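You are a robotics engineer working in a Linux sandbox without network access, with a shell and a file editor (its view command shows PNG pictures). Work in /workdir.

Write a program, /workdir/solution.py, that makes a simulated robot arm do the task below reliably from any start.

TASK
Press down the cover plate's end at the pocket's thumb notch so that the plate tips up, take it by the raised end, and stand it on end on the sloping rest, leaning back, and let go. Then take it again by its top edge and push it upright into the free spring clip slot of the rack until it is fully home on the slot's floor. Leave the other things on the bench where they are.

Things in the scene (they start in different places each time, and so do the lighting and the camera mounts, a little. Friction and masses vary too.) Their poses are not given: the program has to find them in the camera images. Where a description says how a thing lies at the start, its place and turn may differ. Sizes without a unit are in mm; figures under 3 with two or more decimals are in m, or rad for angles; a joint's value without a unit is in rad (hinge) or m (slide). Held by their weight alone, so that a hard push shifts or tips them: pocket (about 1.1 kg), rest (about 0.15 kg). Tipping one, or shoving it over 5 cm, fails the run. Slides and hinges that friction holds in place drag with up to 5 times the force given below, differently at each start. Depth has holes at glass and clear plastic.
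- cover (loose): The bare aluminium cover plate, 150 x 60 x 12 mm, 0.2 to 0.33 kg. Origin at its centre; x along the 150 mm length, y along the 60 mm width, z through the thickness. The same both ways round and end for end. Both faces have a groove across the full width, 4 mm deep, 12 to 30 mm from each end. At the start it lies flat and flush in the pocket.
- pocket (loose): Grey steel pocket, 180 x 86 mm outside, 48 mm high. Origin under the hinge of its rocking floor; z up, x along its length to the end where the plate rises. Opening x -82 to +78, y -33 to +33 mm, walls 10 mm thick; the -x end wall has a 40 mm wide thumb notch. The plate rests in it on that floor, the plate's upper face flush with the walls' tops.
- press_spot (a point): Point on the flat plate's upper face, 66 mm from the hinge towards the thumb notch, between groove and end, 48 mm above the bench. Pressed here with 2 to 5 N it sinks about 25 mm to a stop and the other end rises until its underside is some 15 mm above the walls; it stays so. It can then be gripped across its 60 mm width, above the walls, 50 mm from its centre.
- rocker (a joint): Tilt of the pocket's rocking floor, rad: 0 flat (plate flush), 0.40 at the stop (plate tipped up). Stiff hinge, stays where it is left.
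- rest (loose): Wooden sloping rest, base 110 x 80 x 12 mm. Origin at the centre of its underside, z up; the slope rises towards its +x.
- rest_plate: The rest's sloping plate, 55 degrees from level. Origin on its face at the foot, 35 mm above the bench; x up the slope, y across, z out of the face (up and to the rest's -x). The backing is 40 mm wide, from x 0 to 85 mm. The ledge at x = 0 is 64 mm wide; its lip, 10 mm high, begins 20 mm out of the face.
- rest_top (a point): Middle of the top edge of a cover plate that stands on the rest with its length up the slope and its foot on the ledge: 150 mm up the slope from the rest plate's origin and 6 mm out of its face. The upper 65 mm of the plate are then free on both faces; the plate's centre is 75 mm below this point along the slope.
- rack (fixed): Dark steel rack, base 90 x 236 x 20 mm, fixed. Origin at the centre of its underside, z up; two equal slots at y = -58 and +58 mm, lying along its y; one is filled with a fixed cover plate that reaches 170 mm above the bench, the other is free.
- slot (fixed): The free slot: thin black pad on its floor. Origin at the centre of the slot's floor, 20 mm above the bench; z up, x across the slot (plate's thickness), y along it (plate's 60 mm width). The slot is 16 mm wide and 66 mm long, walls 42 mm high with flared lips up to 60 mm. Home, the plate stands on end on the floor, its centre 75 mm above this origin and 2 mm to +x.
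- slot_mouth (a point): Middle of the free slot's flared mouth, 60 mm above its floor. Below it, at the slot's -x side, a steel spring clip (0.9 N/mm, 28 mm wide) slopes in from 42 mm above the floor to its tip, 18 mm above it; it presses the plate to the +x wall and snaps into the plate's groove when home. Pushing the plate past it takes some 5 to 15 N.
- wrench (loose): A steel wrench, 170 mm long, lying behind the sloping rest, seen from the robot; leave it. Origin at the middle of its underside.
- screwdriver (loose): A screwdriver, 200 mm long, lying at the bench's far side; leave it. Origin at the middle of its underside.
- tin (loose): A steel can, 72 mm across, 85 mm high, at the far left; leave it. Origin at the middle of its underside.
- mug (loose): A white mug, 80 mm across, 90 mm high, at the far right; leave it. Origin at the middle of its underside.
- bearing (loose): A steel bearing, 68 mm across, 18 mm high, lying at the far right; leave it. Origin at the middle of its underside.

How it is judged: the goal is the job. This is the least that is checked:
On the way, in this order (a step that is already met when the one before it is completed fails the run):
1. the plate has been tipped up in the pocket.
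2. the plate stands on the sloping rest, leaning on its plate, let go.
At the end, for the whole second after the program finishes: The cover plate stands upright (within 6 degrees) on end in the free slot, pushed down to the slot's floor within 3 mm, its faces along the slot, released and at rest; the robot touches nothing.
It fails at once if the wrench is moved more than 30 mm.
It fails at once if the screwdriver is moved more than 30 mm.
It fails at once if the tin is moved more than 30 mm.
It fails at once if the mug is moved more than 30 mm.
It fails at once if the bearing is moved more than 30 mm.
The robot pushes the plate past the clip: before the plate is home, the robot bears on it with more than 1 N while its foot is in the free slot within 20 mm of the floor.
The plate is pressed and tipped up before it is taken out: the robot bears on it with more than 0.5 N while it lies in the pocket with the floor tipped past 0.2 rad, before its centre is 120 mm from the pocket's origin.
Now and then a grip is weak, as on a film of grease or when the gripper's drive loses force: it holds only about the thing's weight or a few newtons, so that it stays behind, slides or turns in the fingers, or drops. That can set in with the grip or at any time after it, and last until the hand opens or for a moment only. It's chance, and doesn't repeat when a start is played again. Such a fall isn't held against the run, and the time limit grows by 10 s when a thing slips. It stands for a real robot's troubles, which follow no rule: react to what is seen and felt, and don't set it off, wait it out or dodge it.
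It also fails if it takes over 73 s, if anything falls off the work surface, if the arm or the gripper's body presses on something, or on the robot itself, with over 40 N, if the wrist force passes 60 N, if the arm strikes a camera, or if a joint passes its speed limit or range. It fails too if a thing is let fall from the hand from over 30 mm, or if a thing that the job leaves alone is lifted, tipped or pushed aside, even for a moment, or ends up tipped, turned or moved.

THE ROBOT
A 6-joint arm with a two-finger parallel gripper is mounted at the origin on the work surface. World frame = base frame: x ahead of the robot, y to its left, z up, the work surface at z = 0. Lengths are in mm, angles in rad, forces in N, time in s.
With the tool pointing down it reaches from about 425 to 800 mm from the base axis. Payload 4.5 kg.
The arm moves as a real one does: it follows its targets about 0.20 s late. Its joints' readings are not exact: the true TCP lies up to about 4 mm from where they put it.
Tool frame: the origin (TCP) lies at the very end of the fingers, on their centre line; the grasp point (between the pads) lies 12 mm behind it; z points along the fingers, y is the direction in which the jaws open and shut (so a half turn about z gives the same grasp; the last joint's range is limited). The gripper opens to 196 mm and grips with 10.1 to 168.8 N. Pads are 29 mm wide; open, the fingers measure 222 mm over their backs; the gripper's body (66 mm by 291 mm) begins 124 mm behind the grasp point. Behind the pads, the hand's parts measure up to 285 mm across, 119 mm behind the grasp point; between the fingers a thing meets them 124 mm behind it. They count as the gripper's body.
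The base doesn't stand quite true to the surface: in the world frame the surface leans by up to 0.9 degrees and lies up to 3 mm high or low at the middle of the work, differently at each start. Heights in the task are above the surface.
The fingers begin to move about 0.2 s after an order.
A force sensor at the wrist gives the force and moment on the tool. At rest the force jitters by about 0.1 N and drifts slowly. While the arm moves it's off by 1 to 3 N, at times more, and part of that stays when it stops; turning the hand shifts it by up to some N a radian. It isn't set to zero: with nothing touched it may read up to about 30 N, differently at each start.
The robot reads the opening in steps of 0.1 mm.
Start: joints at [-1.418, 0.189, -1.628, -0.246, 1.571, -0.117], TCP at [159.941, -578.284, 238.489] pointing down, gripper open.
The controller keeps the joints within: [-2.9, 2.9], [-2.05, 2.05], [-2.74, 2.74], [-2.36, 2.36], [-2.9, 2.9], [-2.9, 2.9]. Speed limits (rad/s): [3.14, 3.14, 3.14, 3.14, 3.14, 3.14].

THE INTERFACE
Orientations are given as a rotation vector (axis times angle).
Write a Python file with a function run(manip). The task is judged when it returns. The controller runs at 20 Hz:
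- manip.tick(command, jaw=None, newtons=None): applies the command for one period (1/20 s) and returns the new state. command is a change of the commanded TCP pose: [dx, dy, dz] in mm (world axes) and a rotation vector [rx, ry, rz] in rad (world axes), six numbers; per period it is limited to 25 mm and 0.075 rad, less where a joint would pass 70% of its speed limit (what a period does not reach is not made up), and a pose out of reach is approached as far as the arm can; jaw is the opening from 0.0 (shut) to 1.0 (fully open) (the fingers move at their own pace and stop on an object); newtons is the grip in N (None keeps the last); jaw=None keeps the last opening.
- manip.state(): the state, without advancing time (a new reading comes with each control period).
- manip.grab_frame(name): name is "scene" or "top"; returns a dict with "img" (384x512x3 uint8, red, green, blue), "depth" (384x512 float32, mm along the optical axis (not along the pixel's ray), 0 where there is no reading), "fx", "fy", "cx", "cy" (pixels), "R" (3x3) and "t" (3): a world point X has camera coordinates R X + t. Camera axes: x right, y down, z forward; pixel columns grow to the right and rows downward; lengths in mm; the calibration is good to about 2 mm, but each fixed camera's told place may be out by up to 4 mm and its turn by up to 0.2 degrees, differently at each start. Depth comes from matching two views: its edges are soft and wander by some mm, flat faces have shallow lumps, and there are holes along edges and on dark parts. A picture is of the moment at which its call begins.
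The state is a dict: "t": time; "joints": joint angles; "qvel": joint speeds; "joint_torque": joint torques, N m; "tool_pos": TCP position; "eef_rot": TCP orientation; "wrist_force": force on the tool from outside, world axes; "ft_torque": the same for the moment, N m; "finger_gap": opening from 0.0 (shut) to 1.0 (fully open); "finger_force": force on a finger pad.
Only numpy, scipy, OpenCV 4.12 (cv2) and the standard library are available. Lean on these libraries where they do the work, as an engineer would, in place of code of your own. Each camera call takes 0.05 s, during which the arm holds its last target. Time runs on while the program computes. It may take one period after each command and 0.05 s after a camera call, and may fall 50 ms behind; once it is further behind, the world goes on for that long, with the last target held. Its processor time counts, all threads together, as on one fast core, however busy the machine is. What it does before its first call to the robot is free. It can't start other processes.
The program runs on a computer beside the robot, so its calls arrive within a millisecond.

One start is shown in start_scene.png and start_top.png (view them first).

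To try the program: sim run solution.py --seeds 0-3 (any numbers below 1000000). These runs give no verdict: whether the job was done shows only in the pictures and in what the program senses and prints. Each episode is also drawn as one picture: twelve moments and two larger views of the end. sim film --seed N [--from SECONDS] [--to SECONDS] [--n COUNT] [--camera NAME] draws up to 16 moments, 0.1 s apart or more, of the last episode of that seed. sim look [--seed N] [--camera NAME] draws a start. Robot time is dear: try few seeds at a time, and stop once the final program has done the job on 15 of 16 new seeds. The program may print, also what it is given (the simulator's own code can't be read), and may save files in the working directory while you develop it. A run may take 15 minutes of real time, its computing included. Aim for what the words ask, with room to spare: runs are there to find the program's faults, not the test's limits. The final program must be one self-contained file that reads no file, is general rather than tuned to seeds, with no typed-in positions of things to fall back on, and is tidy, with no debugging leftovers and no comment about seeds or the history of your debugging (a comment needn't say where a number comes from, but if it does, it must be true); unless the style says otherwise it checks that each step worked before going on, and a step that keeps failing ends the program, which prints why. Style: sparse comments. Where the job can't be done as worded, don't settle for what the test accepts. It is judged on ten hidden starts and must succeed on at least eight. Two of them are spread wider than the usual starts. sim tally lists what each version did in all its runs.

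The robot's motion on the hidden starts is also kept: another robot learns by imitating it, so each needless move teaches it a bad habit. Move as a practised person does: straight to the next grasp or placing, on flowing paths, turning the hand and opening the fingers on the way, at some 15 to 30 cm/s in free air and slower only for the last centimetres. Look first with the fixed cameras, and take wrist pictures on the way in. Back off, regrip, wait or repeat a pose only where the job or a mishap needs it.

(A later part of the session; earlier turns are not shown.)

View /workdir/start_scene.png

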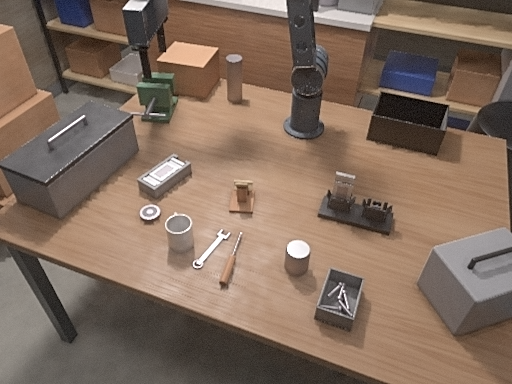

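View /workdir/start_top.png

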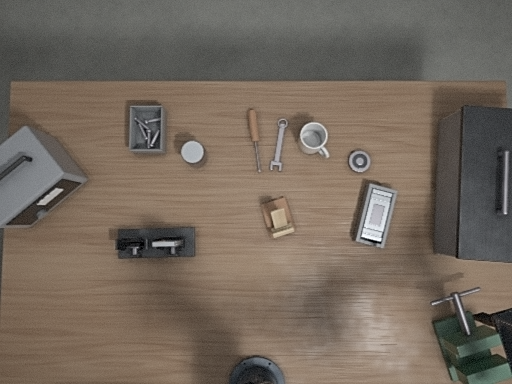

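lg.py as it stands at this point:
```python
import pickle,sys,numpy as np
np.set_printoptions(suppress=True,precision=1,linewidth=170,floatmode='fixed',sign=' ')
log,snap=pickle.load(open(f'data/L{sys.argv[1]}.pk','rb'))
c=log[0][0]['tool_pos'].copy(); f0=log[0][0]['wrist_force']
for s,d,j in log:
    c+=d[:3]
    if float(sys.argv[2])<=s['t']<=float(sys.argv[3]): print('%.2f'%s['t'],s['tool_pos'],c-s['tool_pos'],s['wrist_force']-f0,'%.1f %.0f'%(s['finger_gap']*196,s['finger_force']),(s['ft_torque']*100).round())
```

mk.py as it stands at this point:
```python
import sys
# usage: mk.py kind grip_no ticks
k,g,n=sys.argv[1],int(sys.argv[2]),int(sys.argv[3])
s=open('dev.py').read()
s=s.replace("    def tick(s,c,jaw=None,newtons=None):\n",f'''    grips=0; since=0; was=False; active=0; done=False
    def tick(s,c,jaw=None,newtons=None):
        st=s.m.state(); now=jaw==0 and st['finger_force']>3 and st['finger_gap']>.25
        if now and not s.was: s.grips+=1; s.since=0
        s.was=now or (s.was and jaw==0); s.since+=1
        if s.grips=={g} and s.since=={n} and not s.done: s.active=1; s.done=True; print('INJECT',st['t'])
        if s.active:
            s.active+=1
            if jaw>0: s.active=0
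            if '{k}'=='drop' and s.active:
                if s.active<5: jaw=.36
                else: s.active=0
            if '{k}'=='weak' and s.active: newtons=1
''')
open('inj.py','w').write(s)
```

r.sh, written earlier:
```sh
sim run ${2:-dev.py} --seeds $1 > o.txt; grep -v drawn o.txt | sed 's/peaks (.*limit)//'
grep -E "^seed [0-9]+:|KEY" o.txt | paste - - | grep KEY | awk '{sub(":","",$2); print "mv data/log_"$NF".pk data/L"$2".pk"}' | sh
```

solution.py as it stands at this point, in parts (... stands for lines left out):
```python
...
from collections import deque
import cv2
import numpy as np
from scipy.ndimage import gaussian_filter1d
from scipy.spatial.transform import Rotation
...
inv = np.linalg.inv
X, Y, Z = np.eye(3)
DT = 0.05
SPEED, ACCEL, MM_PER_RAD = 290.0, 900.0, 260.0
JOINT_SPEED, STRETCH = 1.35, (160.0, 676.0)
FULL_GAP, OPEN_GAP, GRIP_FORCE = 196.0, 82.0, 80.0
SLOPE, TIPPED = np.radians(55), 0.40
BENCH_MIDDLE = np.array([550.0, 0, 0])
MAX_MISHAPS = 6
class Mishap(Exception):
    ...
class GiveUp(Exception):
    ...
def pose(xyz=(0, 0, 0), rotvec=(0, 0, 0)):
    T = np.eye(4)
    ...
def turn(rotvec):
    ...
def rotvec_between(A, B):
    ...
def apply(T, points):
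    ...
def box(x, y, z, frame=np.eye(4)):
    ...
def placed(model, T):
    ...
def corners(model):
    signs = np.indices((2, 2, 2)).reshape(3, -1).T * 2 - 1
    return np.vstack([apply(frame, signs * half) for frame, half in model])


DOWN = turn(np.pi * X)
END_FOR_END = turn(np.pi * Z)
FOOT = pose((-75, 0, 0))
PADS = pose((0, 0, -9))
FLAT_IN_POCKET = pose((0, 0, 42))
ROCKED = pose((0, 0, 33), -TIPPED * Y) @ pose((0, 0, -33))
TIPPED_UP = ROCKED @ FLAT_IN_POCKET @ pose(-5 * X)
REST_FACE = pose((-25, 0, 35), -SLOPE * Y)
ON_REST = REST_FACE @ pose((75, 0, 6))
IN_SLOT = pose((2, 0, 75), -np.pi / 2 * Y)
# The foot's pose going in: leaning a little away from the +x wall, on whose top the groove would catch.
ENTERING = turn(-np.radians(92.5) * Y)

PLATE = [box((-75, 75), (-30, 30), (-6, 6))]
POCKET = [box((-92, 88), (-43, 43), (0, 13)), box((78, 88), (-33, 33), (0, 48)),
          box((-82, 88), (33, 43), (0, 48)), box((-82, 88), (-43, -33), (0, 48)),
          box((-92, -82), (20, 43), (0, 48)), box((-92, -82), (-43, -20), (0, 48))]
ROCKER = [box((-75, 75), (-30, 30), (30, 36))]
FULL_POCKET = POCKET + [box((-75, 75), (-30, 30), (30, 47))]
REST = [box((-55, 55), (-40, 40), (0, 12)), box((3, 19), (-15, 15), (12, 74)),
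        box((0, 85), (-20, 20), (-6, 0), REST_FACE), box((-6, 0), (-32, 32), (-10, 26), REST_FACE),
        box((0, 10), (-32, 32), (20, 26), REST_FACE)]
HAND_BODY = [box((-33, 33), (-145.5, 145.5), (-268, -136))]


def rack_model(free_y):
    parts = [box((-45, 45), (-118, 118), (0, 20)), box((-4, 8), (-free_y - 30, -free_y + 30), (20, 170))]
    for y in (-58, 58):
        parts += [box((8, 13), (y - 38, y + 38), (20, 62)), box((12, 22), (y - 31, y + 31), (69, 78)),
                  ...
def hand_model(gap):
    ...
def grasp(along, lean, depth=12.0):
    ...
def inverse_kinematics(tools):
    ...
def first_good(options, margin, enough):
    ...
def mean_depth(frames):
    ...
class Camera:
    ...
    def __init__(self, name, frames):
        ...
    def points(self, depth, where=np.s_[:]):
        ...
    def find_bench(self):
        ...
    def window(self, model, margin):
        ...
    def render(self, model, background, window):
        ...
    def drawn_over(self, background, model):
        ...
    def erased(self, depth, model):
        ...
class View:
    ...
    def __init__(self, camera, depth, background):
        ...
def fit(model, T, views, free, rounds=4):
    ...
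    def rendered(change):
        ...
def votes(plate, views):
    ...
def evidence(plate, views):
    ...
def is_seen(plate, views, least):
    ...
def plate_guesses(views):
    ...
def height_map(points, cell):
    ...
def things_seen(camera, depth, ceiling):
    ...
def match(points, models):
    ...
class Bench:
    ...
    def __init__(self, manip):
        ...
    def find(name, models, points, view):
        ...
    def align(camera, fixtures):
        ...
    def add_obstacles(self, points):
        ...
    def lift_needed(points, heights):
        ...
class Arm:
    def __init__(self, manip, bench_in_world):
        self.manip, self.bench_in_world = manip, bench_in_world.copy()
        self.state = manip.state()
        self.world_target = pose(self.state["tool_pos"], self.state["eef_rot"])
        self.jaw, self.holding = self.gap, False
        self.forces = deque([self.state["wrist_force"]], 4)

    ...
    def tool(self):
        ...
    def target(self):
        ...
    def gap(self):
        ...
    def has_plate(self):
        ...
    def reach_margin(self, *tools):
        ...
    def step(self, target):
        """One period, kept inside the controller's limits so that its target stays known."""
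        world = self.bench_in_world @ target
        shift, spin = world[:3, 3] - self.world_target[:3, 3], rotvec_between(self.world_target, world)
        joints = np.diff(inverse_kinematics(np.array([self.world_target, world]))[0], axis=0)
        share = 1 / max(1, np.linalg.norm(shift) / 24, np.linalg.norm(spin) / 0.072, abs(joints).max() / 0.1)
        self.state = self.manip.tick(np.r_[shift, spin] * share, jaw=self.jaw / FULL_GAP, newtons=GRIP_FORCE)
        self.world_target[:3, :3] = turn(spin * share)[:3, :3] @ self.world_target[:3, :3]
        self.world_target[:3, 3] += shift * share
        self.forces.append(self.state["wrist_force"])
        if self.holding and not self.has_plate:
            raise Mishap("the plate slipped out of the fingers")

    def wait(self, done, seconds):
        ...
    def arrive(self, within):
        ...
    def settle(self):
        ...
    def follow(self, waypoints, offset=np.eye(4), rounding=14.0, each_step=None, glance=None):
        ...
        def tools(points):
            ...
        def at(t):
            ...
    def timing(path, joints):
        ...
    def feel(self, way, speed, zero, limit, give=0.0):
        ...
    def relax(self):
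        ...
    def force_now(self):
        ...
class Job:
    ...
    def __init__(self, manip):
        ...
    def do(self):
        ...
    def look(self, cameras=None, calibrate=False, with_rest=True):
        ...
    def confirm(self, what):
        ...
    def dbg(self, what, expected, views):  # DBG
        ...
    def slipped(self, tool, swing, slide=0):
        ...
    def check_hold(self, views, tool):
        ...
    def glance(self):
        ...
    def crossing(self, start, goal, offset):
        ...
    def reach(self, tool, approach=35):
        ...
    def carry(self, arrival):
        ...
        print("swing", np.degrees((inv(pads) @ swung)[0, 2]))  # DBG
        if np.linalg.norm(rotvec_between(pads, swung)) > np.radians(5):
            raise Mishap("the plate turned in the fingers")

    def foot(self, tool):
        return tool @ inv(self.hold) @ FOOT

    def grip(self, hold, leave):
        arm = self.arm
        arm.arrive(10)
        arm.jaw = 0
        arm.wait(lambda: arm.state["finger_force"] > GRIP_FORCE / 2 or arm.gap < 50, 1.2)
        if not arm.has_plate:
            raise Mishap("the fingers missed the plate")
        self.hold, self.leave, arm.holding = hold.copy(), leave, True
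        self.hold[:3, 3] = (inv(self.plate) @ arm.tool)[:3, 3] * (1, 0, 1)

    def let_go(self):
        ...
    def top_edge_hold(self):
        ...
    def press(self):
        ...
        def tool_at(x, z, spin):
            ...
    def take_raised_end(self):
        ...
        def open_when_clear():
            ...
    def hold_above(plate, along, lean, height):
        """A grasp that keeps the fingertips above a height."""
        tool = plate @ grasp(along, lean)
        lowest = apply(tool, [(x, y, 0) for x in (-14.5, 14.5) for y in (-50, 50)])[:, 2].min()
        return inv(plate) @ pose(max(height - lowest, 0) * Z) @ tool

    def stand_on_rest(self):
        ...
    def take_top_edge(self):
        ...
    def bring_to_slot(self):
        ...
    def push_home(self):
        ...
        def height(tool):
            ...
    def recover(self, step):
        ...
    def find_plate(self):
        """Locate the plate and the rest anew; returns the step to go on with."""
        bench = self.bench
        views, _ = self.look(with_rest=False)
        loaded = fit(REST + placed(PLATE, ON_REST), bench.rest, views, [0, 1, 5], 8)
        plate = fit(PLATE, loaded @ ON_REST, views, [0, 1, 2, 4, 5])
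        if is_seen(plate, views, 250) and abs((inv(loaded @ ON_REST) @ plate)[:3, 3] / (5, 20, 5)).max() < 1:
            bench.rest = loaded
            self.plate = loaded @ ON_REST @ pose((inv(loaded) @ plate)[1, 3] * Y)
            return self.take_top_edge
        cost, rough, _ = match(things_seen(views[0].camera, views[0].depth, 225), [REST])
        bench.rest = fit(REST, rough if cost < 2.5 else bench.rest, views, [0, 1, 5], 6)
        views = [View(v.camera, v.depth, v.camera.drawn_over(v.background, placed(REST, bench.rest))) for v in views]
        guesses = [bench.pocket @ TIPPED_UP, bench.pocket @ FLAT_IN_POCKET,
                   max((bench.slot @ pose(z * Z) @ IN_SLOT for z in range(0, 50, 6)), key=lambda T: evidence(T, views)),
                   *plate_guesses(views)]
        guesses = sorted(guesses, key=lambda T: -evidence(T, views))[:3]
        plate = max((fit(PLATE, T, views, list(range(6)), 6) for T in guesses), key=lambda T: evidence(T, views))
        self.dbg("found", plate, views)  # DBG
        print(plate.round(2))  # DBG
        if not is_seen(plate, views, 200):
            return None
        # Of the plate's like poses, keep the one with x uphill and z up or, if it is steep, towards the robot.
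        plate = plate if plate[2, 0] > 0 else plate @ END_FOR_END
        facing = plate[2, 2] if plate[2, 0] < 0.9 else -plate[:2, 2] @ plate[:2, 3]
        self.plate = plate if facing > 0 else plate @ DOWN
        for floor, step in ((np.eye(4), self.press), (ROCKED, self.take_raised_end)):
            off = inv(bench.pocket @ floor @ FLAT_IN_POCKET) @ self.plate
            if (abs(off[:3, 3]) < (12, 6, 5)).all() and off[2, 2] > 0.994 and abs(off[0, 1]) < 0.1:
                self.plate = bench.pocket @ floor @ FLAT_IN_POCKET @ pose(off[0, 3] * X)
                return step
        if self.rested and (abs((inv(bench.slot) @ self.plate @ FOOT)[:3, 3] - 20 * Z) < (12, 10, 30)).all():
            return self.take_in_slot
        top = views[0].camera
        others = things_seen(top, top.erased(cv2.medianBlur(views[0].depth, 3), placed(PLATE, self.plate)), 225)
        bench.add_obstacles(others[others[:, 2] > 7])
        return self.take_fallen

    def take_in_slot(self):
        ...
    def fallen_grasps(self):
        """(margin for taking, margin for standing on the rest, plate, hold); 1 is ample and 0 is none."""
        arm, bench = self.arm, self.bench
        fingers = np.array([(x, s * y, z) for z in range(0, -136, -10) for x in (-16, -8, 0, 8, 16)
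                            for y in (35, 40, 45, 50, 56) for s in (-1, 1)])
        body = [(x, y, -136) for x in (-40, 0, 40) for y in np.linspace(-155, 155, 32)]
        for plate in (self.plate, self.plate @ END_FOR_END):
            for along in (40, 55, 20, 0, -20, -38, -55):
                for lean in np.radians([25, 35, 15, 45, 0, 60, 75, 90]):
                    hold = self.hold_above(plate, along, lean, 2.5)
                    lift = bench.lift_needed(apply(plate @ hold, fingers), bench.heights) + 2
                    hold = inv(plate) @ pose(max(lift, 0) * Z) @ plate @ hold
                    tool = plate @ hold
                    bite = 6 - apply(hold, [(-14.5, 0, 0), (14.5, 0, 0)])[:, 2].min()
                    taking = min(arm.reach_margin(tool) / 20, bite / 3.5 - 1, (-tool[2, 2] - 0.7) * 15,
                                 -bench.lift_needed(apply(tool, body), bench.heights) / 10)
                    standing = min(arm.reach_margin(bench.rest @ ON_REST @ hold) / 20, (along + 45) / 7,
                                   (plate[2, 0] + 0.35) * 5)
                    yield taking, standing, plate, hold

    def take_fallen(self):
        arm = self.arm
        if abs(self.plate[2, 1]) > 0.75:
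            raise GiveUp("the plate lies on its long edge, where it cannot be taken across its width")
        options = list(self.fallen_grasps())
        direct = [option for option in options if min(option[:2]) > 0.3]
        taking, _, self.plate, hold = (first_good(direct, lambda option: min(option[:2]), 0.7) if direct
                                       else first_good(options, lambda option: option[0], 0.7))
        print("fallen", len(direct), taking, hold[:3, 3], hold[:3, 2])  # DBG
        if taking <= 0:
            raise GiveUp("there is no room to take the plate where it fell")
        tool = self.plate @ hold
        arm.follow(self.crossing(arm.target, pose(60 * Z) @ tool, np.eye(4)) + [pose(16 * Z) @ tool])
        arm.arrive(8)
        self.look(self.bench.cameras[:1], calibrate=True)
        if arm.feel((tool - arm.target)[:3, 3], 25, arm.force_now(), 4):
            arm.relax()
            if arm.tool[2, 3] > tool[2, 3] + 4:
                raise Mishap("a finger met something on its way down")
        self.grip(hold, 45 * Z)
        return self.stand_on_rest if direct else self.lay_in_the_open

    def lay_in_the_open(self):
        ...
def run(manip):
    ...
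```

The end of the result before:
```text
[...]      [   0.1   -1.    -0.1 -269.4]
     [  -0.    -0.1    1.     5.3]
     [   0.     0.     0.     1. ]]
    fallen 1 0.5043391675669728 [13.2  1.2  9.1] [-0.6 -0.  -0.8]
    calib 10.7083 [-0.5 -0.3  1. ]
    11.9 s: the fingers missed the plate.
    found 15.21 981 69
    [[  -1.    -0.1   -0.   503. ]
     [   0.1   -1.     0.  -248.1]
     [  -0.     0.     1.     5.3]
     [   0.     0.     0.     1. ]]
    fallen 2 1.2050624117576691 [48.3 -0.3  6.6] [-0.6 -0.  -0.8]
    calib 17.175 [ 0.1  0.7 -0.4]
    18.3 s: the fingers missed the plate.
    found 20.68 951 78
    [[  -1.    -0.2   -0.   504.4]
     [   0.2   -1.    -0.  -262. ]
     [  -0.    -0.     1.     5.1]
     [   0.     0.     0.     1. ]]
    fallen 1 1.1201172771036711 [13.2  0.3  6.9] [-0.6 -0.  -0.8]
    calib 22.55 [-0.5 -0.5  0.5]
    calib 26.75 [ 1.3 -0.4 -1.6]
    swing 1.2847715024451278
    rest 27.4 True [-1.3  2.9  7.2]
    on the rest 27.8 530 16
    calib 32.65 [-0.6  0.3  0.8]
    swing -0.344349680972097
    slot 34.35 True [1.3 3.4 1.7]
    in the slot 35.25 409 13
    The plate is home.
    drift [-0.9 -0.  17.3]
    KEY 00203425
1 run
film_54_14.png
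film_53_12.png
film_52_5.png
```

```bash
cd /workdir; python3 lg.py 14 11.0 12.3; echo;  python3 lg.py 14 17.7 18.6; echo; python3 lg.py 14 23.0 23.9; python3 - <<'E'
import cv2
a=cv2.imread('pics/film_53_12.png')[675:]; b=cv2.imread('pics/film_54_14.png')[:675]
import numpy as np; cv2.imwrite('pics/f.png',np.vstack([a,b]))
E
```

View /workdir/pics/f.png

```text
11.01 [ 516.0 -273.5   31.4] [-0.2  0.6 -5.8] [ 0.3  0.7  0.2] 82.0 0 [ -45.0 -135.0  -15.0]
11.06 [ 516.0 -273.4   30.1] [-0.1  0.6 -5.8] [ 0.0  0.3  0.3] 82.0 0 [ -45.0 -136.0  -13.0]
11.11 [ 516.0 -273.4   28.8] [-0.1  0.6 -5.7] [ 0.1  0.2  0.1] 82.0 0 [ -45.0 -136.0  -13.0]
11.16 [ 516.0 -273.3   27.5] [-0.0  0.5 -5.7] [-0.5 -0.0  0.0] 82.0 0 [ -45.0 -135.0  -13.0]
11.21 [ 516.0 -273.3   26.2] [-0.0  0.5 -5.6] [-0.1  0.2 -0.5] 82.0 0 [ -45.0 -136.0  -14.0]
11.26 [ 516.0 -273.3   25.0] [ 0.0  0.5 -5.6] [-0.2  0.1 -0.3] 82.0 0 [ -45.0 -136.0  -14.0]
11.31 [ 516.0 -273.3   23.7] [ 0.0  0.5 -5.6] [ 0.1 -0.2 -0.0] 82.0 0 [ -45.0 -136.0  -14.0]
11.36 [ 516.0 -273.3   22.4] [ 0.0  0.5 -5.5] [-0.1 -0.0  0.3] 82.0 0 [ -44.0 -136.0  -13.0]
11.41 [ 516.1 -273.2   21.1] [ 0.1  0.5 -5.5] [-0.3  0.5 -0.0] 82.0 0 [ -45.0 -136.0  -14.0]
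11.46 [ 516.1 -273.2   19.9] [ 0.1  0.5 -5.0] [-0.4  0.1 -0.2] 82.0 0 [ -44.0 -136.0  -14.0]
11.51 [ 516.1 -273.2   18.7] [ 0.0  0.5 -3.8] [-0.6  0.0 -0.1] 82.0 0 [ -45.0 -137.0  -14.0]
11.56 [ 516.1 -273.2   17.6] [ 0.0  0.4 -2.8] [-0.2  0.1 -0.3] 82.0 0 [ -45.0 -139.0  -14.0]
11.61 [ 516.1 -273.2   16.9] [ 0.1  0.4 -2.0] [-0.2  0.4 -0.2] 82.0 0 [ -44.0 -137.0  -14.0]
11.66 [ 516.1 -273.2   16.4] [ 0.0  0.4 -1.6] [-0.2  0.2 -0.4] 82.0 0 [ -45.0 -136.0  -14.0]
11.71 [ 516.2 -273.2   16.1] [-0.0  0.4 -1.3] [-0.2  0.1 -0.2] 77.1 0 [ -46.0 -137.0  -13.0]
11.76 [ 516.2 -273.2   16.0] [-0.0  0.5 -1.1] [ 0.0  0.2 -0.2] 68.3 0 [ -45.0 -136.0  -14.0]
11.81 [ 516.2 -273.3   15.9] [-0.1  0.5 -1.0] [ 0.9 -0.2  0.0] 58.1 3 [ -27.0 -140.0  -19.0]
11.86 [ 516.3 -274.4   16.4] [-0.2  1.6 -1.5] [-2.0 -5.8 24.8] 47.5 31 [-38.0 274.0  92.0]
11.91 [ 516.9 -275.7   17.1] [-0.7  3.0 -2.3] [-1.5 -6.6 27.2] 36.9 40 [-24.0 287.0  96.0]
11.96 [ 517.3 -276.1   17.7] [-1.2  3.4 -2.9] [-1.7 -7.1 32.4] 26.2 59 [   5.0  364.0  109.0]
12.01 [ 517.8 -276.5   18.2] [-1.6  3.7 -3.4] [-1.4 -7.3 32.8] 16.6 78 [  22.0  348.0  103.0]
12.06 [ 517.8 -276.4   18.2] [-1.7  3.7 -3.3] [-1.2 -4.8 19.3] 9.2 61 [-10.0 153.0  64.0]
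12.11 [ 518.0 -275.6   18.0] [-1.8  2.9 -3.2] [-0.5  1.9 28.6] 3.4 14 [ 78.0 277.0 -35.0]
12.16 [ 518.1 -275.6   18.1] [-1.9  2.8 -3.2] [  0.3   0.8  31.9] 1.5 17 [ 51.0 317.0 -15.0]
12.21 [ 518.1 -275.6   18.1] [-2.0  2.8 -3.2] [ 0.4 -0.3 31.9] 0.7 16 [ 37.0 325.0  -6.0]
12.26 [ 518.1 -275.6   18.1] [-2.0  2.9 -3.3] [ 0.0 -0.6 31.6] 0.4 16 [  22.0  328.0    1.0]

17.73 [ 549.9 -253.0   18.7] [-0.2  0.2 -5.6] [-0.3  0.3 -0.1] 82.0 0 [ -25.0 -140.0  -15.0]
17.77 [ 549.9 -253.0   17.4] [-0.2  0.1 -5.6] [-0.3  0.7 -0.2] 82.0 0 [ -25.0 -140.0  -15.0]
17.82 [ 549.9 -253.0   16.2] [-0.2  0.1 -5.6] [-0.7  0.4 -0.5] 82.0 0 [ -24.0 -140.0  -14.0]
17.88 [ 549.9 -253.0   14.9] [-0.2  0.1 -4.9] [-0.8 -0.1 -0.0] 82.0 0 [ -25.0 -139.0  -15.0]
17.93 [ 549.9 -253.0   13.7] [-0.2  0.1 -3.7] [-0.6  0.1 -0.3] 82.0 0 [ -25.0 -141.0  -15.0]
17.98 [ 549.8 -253.0   12.7] [-0.2  0.1 -2.7] [ 0.0  0.1 -0.5] 82.0 0 [ -25.0 -141.0  -15.0]
18.02 [ 549.8 -253.0   12.0] [-0.1  0.0 -2.0] [ 0.0  0.2 -0.5] 82.0 0 [ -25.0 -141.0  -14.0]
18.07 [ 549.8 -253.0   11.5] [-0.2  0.1 -1.5] [ 0.0 -0.2 -0.4] 82.0 0 [ -26.0 -142.0  -15.0]
18.12 [ 549.9 -253.1   11.2] [-0.2  0.1 -1.2] [ 0.2  0.0 -0.3] 77.1 0 [ -26.0 -141.0  -15.0]
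18.18 [ 549.9 -253.1   11.1] [-0.2  0.1 -1.1] [-0.0  0.2 -0.4] 68.3 0 [ -26.0 -140.0  -14.0]
18.23 [ 549.9 -253.1   11.0] [-0.2  0.1 -1.0] [ 0.8  2.8  0.1] 58.2 34 [  20.0 -145.0  -54.0]
18.27 [ 550.0 -253.2   11.1] [-0.3  0.2 -1.1] [ 0.3  1.7  8.7] 54.8 87 [  3.0 -19.0 -50.0]
18.32 [ 550.0 -253.2   11.1] [-0.4  0.2 -1.1] [-0.5  2.0  9.8] 54.0 87 [ 10.0  21.0 -57.0]
18.38 [ 550.4 -253.2   11.6] [-0.7  0.3 -1.6] [-0.7 16.5 49.9] 44.6 55 [ 231.0  660.0 -278.0]
18.43 [ 551.7 -254.6   13.2] [-2.0  1.6 -3.2] [-2.8  7.6 40.0] 22.7 25 [ 118.0  507.0 -130.0]
18.48 [ 552.3 -255.2   13.9] [-2.7  2.2 -2.5] [  0.0   0.1  37.2] 8.2 19 [  7.0 417.0 -20.0]
18.52 [ 552.4 -255.8   14.3] [-2.7  2.9  0.3] [-0.5  0.8 35.1] 2.9 18 [ 31.0 392.0 -27.0]
18.57 [ 552.3 -255.8   14.5] [-2.7  2.9  5.6] [  1.0   0.8  24.5] 1.0 12 [ 12.0 202.0 -23.0]

23.00 [ 516.5 -264.6   21.3] [-0.1  0.6 -5.7] [-0.2  0.5 -0.2] 82.0 0 [ -45.0 -136.0  -13.0]
23.05 [ 516.5 -264.5   20.0] [-0.0  0.6 -5.7] [-0.3  0.2 -0.3] 82.0 0 [ -45.0 -137.0  -13.0]
23.10 [ 516.5 -264.5   18.7] [-0.0  0.6 -5.6] [-0.2  0.6  0.0] 82.0 0 [ -46.0 -138.0  -13.0]
23.15 [ 516.5 -264.5   17.4] [ 0.0  0.6 -5.6] [-0.7  0.5 -0.5] 82.0 0 [ -45.0 -137.0  -12.0]
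23.20 [ 516.5 -264.4   16.2] [ 0.0  0.6 -5.6] [-0.5  0.5 -0.4] 82.0 0 [ -44.0 -137.0  -14.0]
23.25 [ 516.6 -264.4   14.9] [ 0.1  0.6 -5.5] [-0.6  0.0 -0.1] 82.0 0 [ -45.0 -137.0  -13.0]
23.30 [ 516.6 -264.4   13.6] [ 0.0  0.6 -4.5] [-0.5  0.0 -0.3] 82.0 0 [ -44.0 -138.0  -13.0]
23.35 [ 516.6 -264.3   12.4] [ 0.1  0.5 -3.3] [-0.3 -0.1 -0.1] 82.0 0 [ -46.0 -138.0  -12.0]
23.40 [ 516.6 -264.3   11.5] [ 0.1  0.5 -2.4] [-0.2 -0.3 -0.4] 82.0 0 [ -45.0 -138.0  -14.0]
23.45 [ 516.6 -264.3   10.9] [ 0.1  0.5 -1.8] [-0.5  0.3 -0.6] 82.0 0 [ -46.0 -138.0  -13.0]
23.50 [ 516.6 -264.3   10.5] [ 0.0  0.5 -1.4] [-0.3  0.1 -0.3] 82.0 0 [ -45.0 -138.0  -13.0]
23.55 [ 516.6 -264.3   10.3] [-0.0  0.5 -1.2] [ 0.1  0.2 -0.4] 77.1 0 [ -45.0 -138.0  -13.0]
23.60 [ 516.7 -264.3   10.2] [-0.0  0.5 -1.1] [ 0.2 -0.1 -0.4] 68.3 0 [ -45.0 -138.0  -13.0]
23.65 [ 516.7 -264.4   10.1] [-0.1  0.6 -1.0] [-0.4  1.0  1.6] 58.8 83 [  -9.0 -109.0  -30.0]
23.70 [ 516.7 -264.4   10.1] [-0.1  0.6  0.5] [-0.4 -0.0  1.2] 58.5 80 [ -38.0 -105.0  -11.0]
23.75 [ 516.7 -264.4   10.1] [-0.1  0.6  3.5] [-0.8  0.1  1.3] 58.5 80 [ -37.0 -107.0  -12.0]
23.80 [ 516.6 -264.3   10.1] [-0.0  0.5  9.1] [ 0.5 -0.2 -1.8] 58.5 80 [ -55.0 -176.0  -10.0]
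23.85 [ 515.8 -263.9   10.8] [  0.7   0.2  16.3] [-0.2  0.5 -4.4] 58.5 80 [ -54.0 -189.0  -14.0]
23.90 [ 515.3 -263.6   13.4] [ 1.2 -0.1 23.9] [ 0.1  0.6 -4.2] 58.5 80 [ -53.0 -191.0  -15.0]
```

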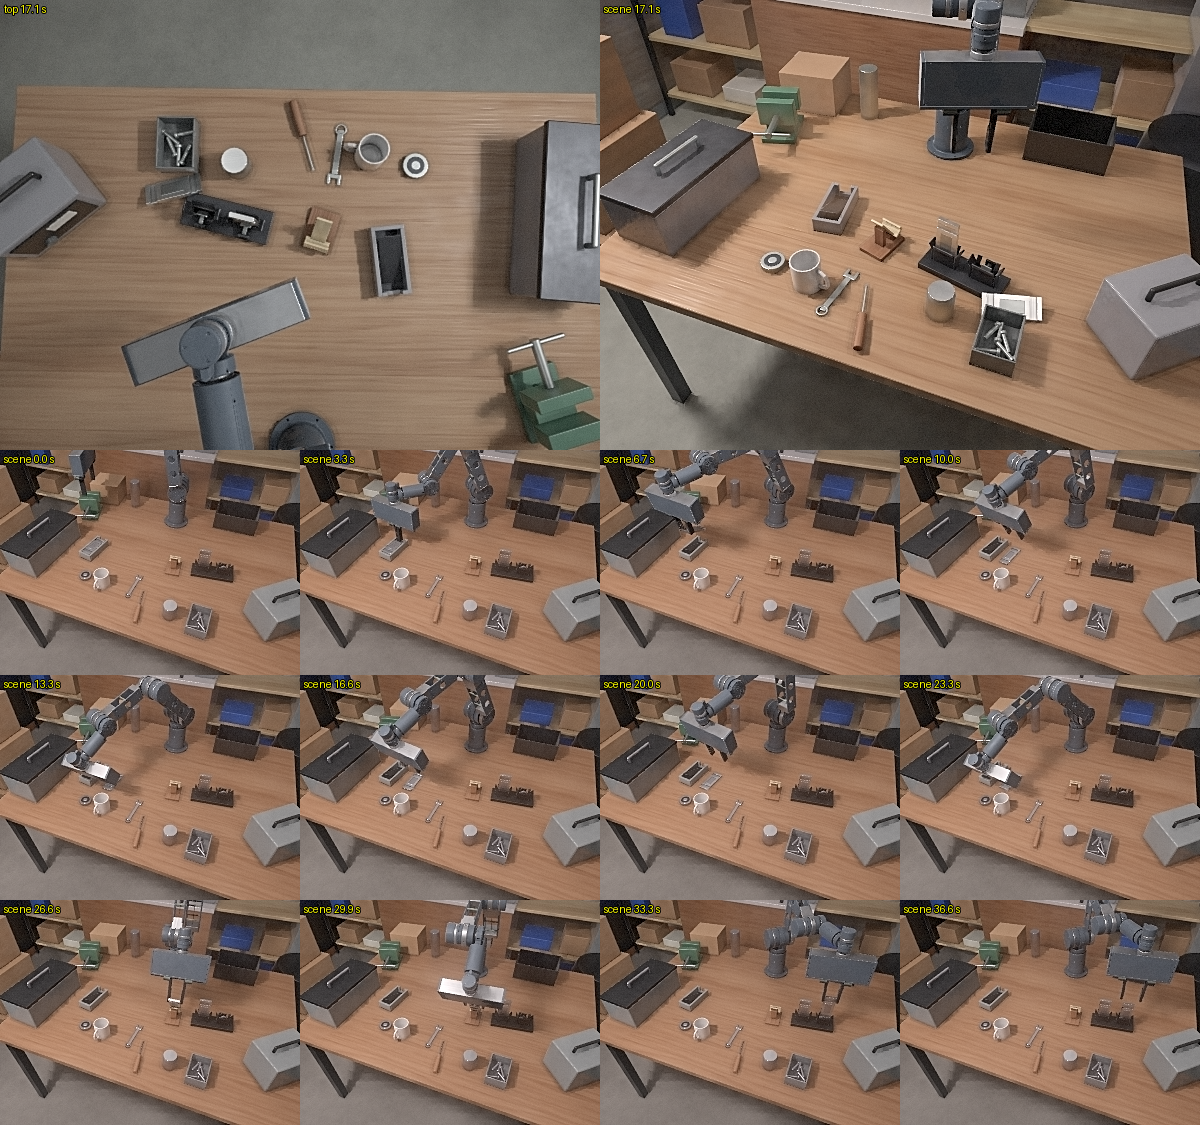

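```bash
cd /workdir; python3 - <<'E'
s=open('solution.py').read()
def rep(a,b,n=1):
    global s
    assert s.count(a)>=1,a
    s=s.replace(a,b)
rep("self.jaw, self.holding = self.gap, False","self.jaw, self.newtons, self.holding = self.gap, GRIP_FORCE, False")
rep("newtons=GRIP_FORCE)","newtons=self.newtons)")
rep('''    def grip(self, hold, leave):
        arm = self.arm
        arm.arrive(10)
        arm.jaw = 0
        arm.wait(lambda: arm.state["finger_force"] > GRIP_FORCE / 2 or arm.gap < 50, 1.2)
''','''    def grip(self, hold, leave, forces=(GRIP_FORCE,)):
        arm = self.arm
        arm.arrive(10)
        arm.jaw = 0
        for newtons in forces:
            arm.newtons = newtons
            arm.wait(lambda: arm.state["finger_force"] > 0.6 * newtons or arm.gap < 55, 0.8)
            if not arm.has_plate:
                arm.jaw = OPEN_GAP
                raise Mishap("the fingers missed the plate")
''')
rep('''        if not arm.has_plate:
            raise Mishap("the fingers missed the plate")
        self.hold, self.leave''','''        self.hold, self.leave''')
rep("bite / 3.5 - 1","(bite - 5) / 4")
rep('''        if arm.feel((tool - arm.target)[:3, 3], 25, arm.force_now(), 4):
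            arm.relax()
            if arm.tool[2, 3] > tool[2, 3] + 4:
                raise Mishap("a finger met something on its way down")
        self.grip(hold, 45 * Z)
''','''        # On the bare bench the rounded fingertips get a hold only if they go right down to it.
        on_bench = apply(tool, FINGERTIPS)[:, 2].min() < 3
        if arm.feel((tool - arm.target)[:3, 3] - 10 * Z * on_bench, 20, arm.force_now(), 3):
            arm.relax()
            if arm.tool[2, 3] > tool[2, 3] + 3:
                raise Mishap("a finger met something on its way down")
            arm.step(pose(0.7 * Z) @ arm.target)
        self.grip(hold, 45 * Z, (25, GRIP_FORCE))
''')
rep("apply(tool, [(x, y, 0) for x in (-14.5, 14.5) for y in (-50, 50)])","apply(tool, FINGERTIPS)")
rep("HAND_BODY = [","FINGERTIPS = [(x, y, 0) for x in (-14.5, 14.5) for y in (-50, 50)]\nHAND_BODY = [")
rep("y in (35, 40, 45, 50, 56)","y in (38, 42, 46, 50, 55)")
rep('''        top = views[0].camera
        others''','''        if self.plate[2, 3] < 8:
            self.plate = pose((*self.plate[:2, 3], 6), np.arctan2(self.plate[1, 0], self.plate[0, 0]) * Z)
        top = views[0].camera
        others''')
open('solution.py','w').write(s)
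E
python3 mk.py drop 1 18; sh r.sh 14 inj.py| grep -v "^    hold"; python3 mk.py drop 2 22; sh r.sh 16 inj.py| grep -v "^    hold";  python3 mk.py drop 2 50; sh r.sh 15 inj.py| grep -v "^    hold"; ls -t pics | head -3
```

```text
seed 14: ran (26.99 s, 0.44 s of it while the program computed)
  : {'wrist_N': 22.33, 'joint_speed': 0.43}
  printed:
    calib 2.6583 [0.  3.2 2.1]
    press 4.1083 5.288656645132896 True [-63.2  -1.1  20.9]
    tipped up 4.21 616 49
    INJECT 6.7583
    7.1 s: the plate slipped out of the fingers.
    found 8.81 991 88
    [[   1.     0.1   -0.   503. ]
     [  -0.1    1.    -0.  -268.7]
     [   0.     0.     1.     5.2]
     [   0.     0.     0.     1. ]]
    fallen 2 1.0349088363683565 [13.1  0.   5.2] [-0.6 -0.  -0.8]
    calib 10.7917 [-0.9 -0.7  0.9]
    calib 15.9917 [ 0.9  0.  -1.2]
    swing 0.08609118049837532
    rest 16.7417 True [ 0.5 -0.4  7. ]
    on the rest 17.14 505 4
    calib 22.0417 [-0.6 -0.1  0.4]
    swing 5.462180099147294
    22.0 s: the plate turned in the fingers.
    rehold 22.29 717 11
    calib 22.7417 [-0.1  0.6 -0.1]
    swing -0.33573231724145935
    slot 24.7417 True [ 3.1 -0.2  0.1]
    in the slot 25.64 419 7
    The plate is home.
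    drift [-0.   0.3 16.7]
    KEY 00203425
1 run
seed 16: ran (22.42 s, 0.67 s of it while the program computed)
  : {'wrist_N': 24.91, 'joint_speed': 0.43}
  printed:
    calib 3.0417 [-4.5 -1.7  0.8]
    press 4.5417 9.39046305960525 True [-63.6  -1.9  20.4]
    tipped up 4.64 631 71
    calib 9.0917 [-0.2 -1.  -1.5]
    swing 2.228317509543927
    rest 9.8917 True [-0.3 -0.1  6.7]
    on the rest 10.29 153 4
    INJECT 13.7917
    14.1 s: the plate slipped out of the fingers.
    found 15.84 1058 78
    [[  1.    0.3  -0.  511.6]
     [ -0.3   1.    0.  112.4]
     [  0.   -0.    1.    4.9]
     [  0.    0.    0.    1. ]]
    fallen 0 0.5201733669549786 [-58.1  -0.    2.7] [-0.3 -0.  -1. ]
    calib 17.6917 [ 0.8 -0.4 -0.2]
    18.9 s: the fingers missed the plate.
    found 20.89 1041 104
    [[  1.    0.3   0.  516.2]
     [ -0.3   1.    0.  114.9]
     [ -0.   -0.    1.    4.9]
     [  0.    0.    0.    1. ]]
    fallen 0 -0.3575992866159421 [34.9 -0.   8.6] [-0.4 -0.  -0.9]
    Stopped: there is no room to take the plate where it fell.
    drift [-4.4 -1.1  5. ]
    KEY 00238111
1 run
seed 15: ran (23.05 s, 0.25 s of it while the program computed)
  : {'wrist_N': 26.43, 'joint_speed': 0.43}
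  printed:
    calib 4.3083 [-0.   0.5  0.9]
    press 5.6083 4.651976438136345 True [-63.3   0.1  22.1]
    tipped up 5.71 755 48
    calib 9.5583 [ 0.2 -0.9 -0.3]
    swing 0.13665503435319556
    rest 10.2583 True [ 1.8 -0.5  6.9]
    on the rest 10.66 169 13
    INJECT 15.4583
    calib 15.6083 [-0.8 -0.6  0.1]
    swing -3.725955528764493
    15.8 s: the plate slipped out of the fingers.
    rehold 16.06 343 53
    16.2 s: the plate slipped out of the fingers.
    found 17.36 435 28
    [[   0.     0.1   -1.   465.5]
     [   0.1    1.     0.1 -294.1]
     [   1.    -0.1    0.   117. ]
     [   0.     0.     0.     1. ]]
    slot 20.8 True [3.  5.4 0.2]
    in the slot 21.7 296 8
    The plate is home.
    drift [-1.6  0.2 17.2]
    KEY 00181076
1 run
film_57_15.png
film_56_16.png
film_55_14.png
```

```bash
cd /workdir; python3 lg.py 16 18.0 19.3; echo; python3 lg.py 14 11.3 12.6; echo; python3 lg.py 14 18.9 22 | awk 'NR%3==0'; python3 - <<'E'
import cv2
a=cv2.imread('pics/film_56_16.png')[675:]; b=cv2.imread('pics/film_57_15.png')[675:]
import numpy as np; cv2.imwrite('pics/f.png',np.vstack([a,b]))
E
```

View /workdir/pics/f.png

```text
18.04 [ 460.7  131.7   25.3] [-0.4  0.2 -4.3] [ 0.8  0.9 -0.1] 82.0 0 [-33.0 -68.0  15.0]
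18.09 [ 460.6  131.7   24.3] [-0.4  0.2 -4.3] [ 0.6  0.8 -0.4] 82.0 0 [-32.0 -69.0  14.0]
18.14 [ 460.5  131.7   23.2] [-0.3  0.3 -4.3] [ 1.0  0.8 -0.0] 82.0 0 [-32.0 -69.0  14.0]
18.19 [ 460.5  131.7   22.2] [-0.3  0.3 -4.3] [ 1.4  0.6  0.0] 82.0 0 [-33.0 -69.0  15.0]
18.24 [ 460.4  131.7   21.2] [-0.3  0.3 -4.2] [ 1.6  0.6 -0.3] 82.0 0 [-32.0 -70.0  15.0]
18.29 [ 460.3  131.7   20.2] [-0.3  0.3 -4.2] [ 1.6  0.7 -0.4] 82.0 0 [-33.0 -70.0  15.0]
18.34 [ 460.3  131.7   19.2] [-0.3  0.3 -4.2] [ 1.3  0.7  0.1] 82.0 0 [-33.0 -70.0  15.0]
18.39 [ 460.2  131.7   18.2] [-0.3  0.3 -4.2] [ 1.4  1.0  0.0] 82.0 0 [-33.0 -69.0  15.0]
18.44 [ 460.2  131.7   17.2] [-0.3  0.3 -4.2] [ 1.3  0.9  0.1] 82.0 0 [-32.0 -70.0  15.0]
18.49 [ 460.1  131.7   16.2] [-0.3  0.3 -4.2] [ 0.8  1.2 -0.3] 82.0 0 [-32.0 -69.0  15.0]
18.54 [ 460.1  131.7   15.1] [-0.3  0.3 -4.0] [ 1.1  1.2  0.2] 82.0 0 [-32.0 -69.0  15.0]
18.59 [ 460.0  131.7   14.2] [-0.2  0.3 -3.0] [ 1.5  0.7  0.0] 82.0 0 [-32.0 -70.0  15.0]
18.64 [ 459.9  131.7   13.3] [-0.1  0.4 -2.2] [ 1.1  1.2  0.1] 82.0 0 [-33.0 -70.0  15.0]
18.69 [ 459.8  131.7   12.6] [-0.0  0.3 -1.5] [ 1.2  1.0 -0.1] 82.0 0 [-32.0 -68.0  15.0]
18.74 [ 459.8  131.7   12.2] [-0.0  0.3 -1.1] [ 1.0  1.0 -0.4] 82.0 0 [-33.0 -70.0  15.0]
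18.79 [ 459.9  131.7   11.9] [-0.1  0.3 -0.8] [ 1.0  0.7 -0.4] 77.1 0 [-33.0 -70.0  15.0]
18.84 [ 459.9  131.7   11.8] [-0.1  0.4 -0.7] [ 0.9  1.1 -0.1] 68.3 0 [-34.0 -70.0  15.0]
18.89 [ 459.9  131.7   11.7] [-0.1  0.3 -0.6] [ 1.9  2.7  0.4] 58.1 14 [  2.0 -86.0   7.0]
18.94 [ 459.9  131.7   11.7] [-0.1  0.3 -0.6] [-0.0 -1.7  5.0] 49.0 9 [-75.0 -15.0  22.0]
18.99 [ 460.2  132.1   11.8] [-0.4 -0.0  0.7] [ 1.3  2.9  3.8] 36.9 2 [ 26.0 -51.0   7.0]
19.04 [ 460.2  132.2   11.9] [-0.4 -0.1  3.8] [ 1.2  1.4  4.5] 25.5 2 [-16.0 -49.0  14.0]
19.09 [ 459.9  132.2   12.0] [-0.0 -0.0  9.3] [ 1.4  1.0  0.3] 14.2 1 [-27.0 -78.0  14.0]
19.14 [ 458.8  132.0   12.9] [  1.0   0.2  16.2] [ 0.7  1.1 -2.2] 5.3 0 [-35.0 -70.0  15.0]
19.19 [ 458.3  131.9   15.6] [  1.6   0.3  23.7] [ 1.0  0.1 -2.8] 10.0 0 [-34.0 -72.0  15.0]
19.24 [ 458.5  132.0   20.3] [  1.5   0.4  31.3] [ 1.3  0.8 -2.4] 18.9 0 [-34.0 -75.0  15.0]
19.29 [ 458.7  132.1   27.0] [  1.2   0.5  38.9] [ 1.5  0.9 -2.3] 29.2 0 [-33.0 -77.0  16.0]

11.34 [ 516.2 -273.5   23.2] [-0.0  0.5 -4.7] [-0.0  0.0  0.2] 82.0 0 [ -30.0 -140.0  -14.0]
11.39 [ 516.2 -273.5   22.2] [ 0.0  0.5 -4.6] [-0.4  0.2  0.2] 82.0 0 [ -31.0 -139.0  -15.0]
11.44 [ 516.2 -273.5   21.1] [ 0.0  0.5 -4.6] [-0.3  0.6  0.2] 82.0 0 [ -30.0 -140.0  -14.0]
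11.49 [ 516.2 -273.5   20.1] [ 0.0  0.5 -4.6] [-0.3  0.1 -0.1] 82.0 0 [ -30.0 -140.0  -14.0]
11.54 [ 516.3 -273.4   19.1] [ 0.0  0.5 -4.6] [-0.6 -0.2 -0.1] 82.0 0 [ -30.0 -139.0  -14.0]
11.59 [ 516.3 -273.4   18.1] [ 0.1  0.5 -4.6] [ 0.1  0.4 -0.1] 82.0 0 [ -31.0 -140.0  -15.0]
11.64 [ 516.3 -273.4   17.1] [ 0.1  0.5 -4.6] [ 0.1  0.4 -0.0] 82.0 0 [ -30.0 -140.0  -14.0]
11.69 [ 516.4 -273.4   16.1] [ 0.1  0.5 -4.5] [ 0.1 -0.0  0.0] 82.0 0 [ -30.0 -140.0  -15.0]
11.74 [ 516.4 -273.4   15.1] [ 0.1  0.5 -4.5] [-0.2 -0.2  0.3] 82.0 0 [ -30.0 -139.0  -14.0]
11.79 [ 516.4 -273.4   14.1] [ 0.1  0.6 -4.6] [ 0.0 -0.2  0.0] 82.0 0 [ -30.0 -140.0  -14.0]
11.84 [ 516.5 -273.4   13.1] [ 0.1  0.6 -4.6] [-0.1  0.1 -0.3] 82.0 0 [ -30.0 -140.0  -15.0]
11.89 [ 516.5 -273.4   12.1] [ 0.1  0.6 -4.5] [ 0.0  0.5 -0.1] 82.0 0 [ -31.0 -139.0  -13.0]
11.94 [ 516.5 -273.3   11.1] [ 0.1  0.6 -4.6] [-0.3  0.2 -0.2] 82.0 0 [ -30.0 -139.0  -13.0]
11.99 [ 516.6 -273.3   10.1] [ 0.1  0.6 -4.6] [-0.2 -0.1  0.3] 82.0 0 [ -31.0 -140.0  -14.0]
12.04 [ 516.6 -273.3    9.1] [ 0.1  0.6 -4.6] [-0.2  0.2 -0.1] 82.0 0 [ -30.0 -140.0  -14.0]
12.09 [ 516.6 -273.3    8.1] [ 0.1  0.6 -4.6] [-0.3  0.2  0.1] 82.0 0 [ -30.0 -140.0  -14.0]
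12.14 [ 516.7 -273.3    7.2] [ 0.1  0.6 -4.6] [-1.3  0.9  7.4] 82.0 4 [ 32.0   2.0 -14.0]
12.19 [ 516.8 -273.4    6.9] [-0.1  0.1  0.3] [-6.2  3.7 20.3] 82.0 10 [145.0 309.0 -39.0]
12.24 [ 516.8 -273.4    6.8] [-0.1  0.1  1.1] [-6.8  3.9 20.5] 82.0 10 [152.0 321.0 -44.0]
12.29 [ 516.8 -273.4    6.8] [-0.1  0.0  1.0] [-5.6  3.2 19.0] 82.0 10 [130.0 269.0 -39.0]
12.34 [ 516.8 -273.4    7.0] [-0.1  0.0  0.9] [-3.6  2.2 13.1] 82.0 7 [ 79.0 138.0 -27.0]
12.39 [ 516.7 -273.3    7.1] [-0.1  0.0  0.8] [-2.3  1.3  9.1] 82.0 5 [ 43.0  41.0 -19.0]
12.44 [ 516.7 -273.3    7.2] [-0.0 -0.0  0.7] [-1.4  0.5  6.4] 82.0 3 [ 19.0 -21.0 -13.0]
12.49 [ 516.8 -272.5    7.1] [-0.1 -0.8  0.8] [ 0.3  5.8  7.2] 77.3 4 [127.0 -37.0 -91.0]
12.54 [ 516.8 -272.5    7.1] [-0.1 -0.8  0.7] [ 0.1  3.5  5.8] 68.3 3 [ 78.0 -60.0 -68.0]
12.59 [ 516.8 -272.6    7.2] [-0.1 -0.7  0.7] [ 0.0  2.5  2.5] 59.5 27 [  19.0 -121.0  -44.0]

19.04 [ 513.0  127.8  161.6] [ -6.4   0.2 -11.8] [ 1.8 -0.4 -0.3] 82.0 0 [  -2.0 -137.0  -17.0]
19.19 [ 508.0  127.4  153.0] [ -8.9  -0.0 -14.1] [ 0.0 -0.7 -1.0] 82.0 0 [  -1.0 -144.0  -17.0]
19.34 [ 501.6  127.0  143.9] [-2.9  0.3 -5.8] [-0.5 -0.0 -1.4] 82.0 0 [  -2.0 -142.0  -17.0]
19.49 [ 499.5  126.9  140.6] [-0.9  0.4 -2.4] [-0.2  0.1 -0.3] 82.0 0 [  -2.0 -141.0  -17.0]
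19.64 [ 499.1  127.0  139.6] [-0.4  0.3 -1.4] [ 0.1 -1.0  0.7] 59.2 81 [ -39.0 -139.0    7.0]
19.79 [ 499.1  127.0  139.7] [ 3.0  0.7  8.0] [-1.2  0.4 -2.6] 59.1 80 [   1.0 -163.0  -18.0]
19.94 [ 501.4  127.3  148.0] [  7.0   1.1  29.4] [-0.5  0.1 -3.8] 59.1 80 [   2.0 -197.0  -16.0]
20.09 [ 506.8  127.9  172.9] [  2.2   1.5  46.3] [ 0.4  0.5 -4.1] 59.1 80 [   3.0 -202.0  -16.0]
20.24 [ 509.6  128.7  208.3] [-4.7 12.6 41.4] [ 1.1 -3.1  0.2] 59.1 80 [ -14.0 -172.0   -6.0]
20.44 [ 505.0  142.3  244.7] [-11.9  33.6  32.3] [ 2.9 -1.4 -3.9] 59.1 80 [ -18.0 -207.0   -2.0]
20.59 [ 496.3  168.4  270.0] [-15.0  40.5  29.3] [ 0.8 -0.8 -1.3] 59.5 30 [  -8.0 -136.0  -13.0]
20.79 [ 481.5  212.3  298.5] [-17.5  44.1  13.8] [-0.2  2.0 -1.2] 59.1 80 [  19.0 -109.0  -27.0]
20.94 [ 469.3  246.1  308.7] [-18.7  46.4   5.5] [ 1.3 -0.6 -2.4] 59.1 80 [ -3.0 -97.0 -19.0]
21.09 [ 455.8  282.7  312.9] [-18.9  45.8   2.3] [ 0.8  1.2 -2.3] 59.1 80 [ -3.0 -70.0 -21.0]
21.29 [ 437.6  330.5  314.0] [-17.3  41.2  -6.9] [-0.4  0.2 -1.8] 59.1 80 [-14.0 -30.0 -21.0]
21.44 [ 425.8  361.5  307.3] [-12.0  27.5 -23.5] [-0.3  2.7 -0.4] 59.1 80 [  6.0   5.0 -23.0]
21.59 [ 417.8  382.8  286.9] [ -7.3  15.3 -43.4] [ 0.4  2.0 -2.0] 59.1 80 [  6.0  13.0 -21.0]
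21.74 [ 413.1  394.3  254.5] [ -2.9   5.0 -38.2] [ 0.5  2.1 -3.6] 59.1 80 [ -1.0  26.0 -22.0]
21.89 [ 410.7  397.7  226.6] [ -0.6   1.6 -17.5] [ 0.3  0.2 -5.1] 59.1 80 [-10.0  28.0 -22.0]
```

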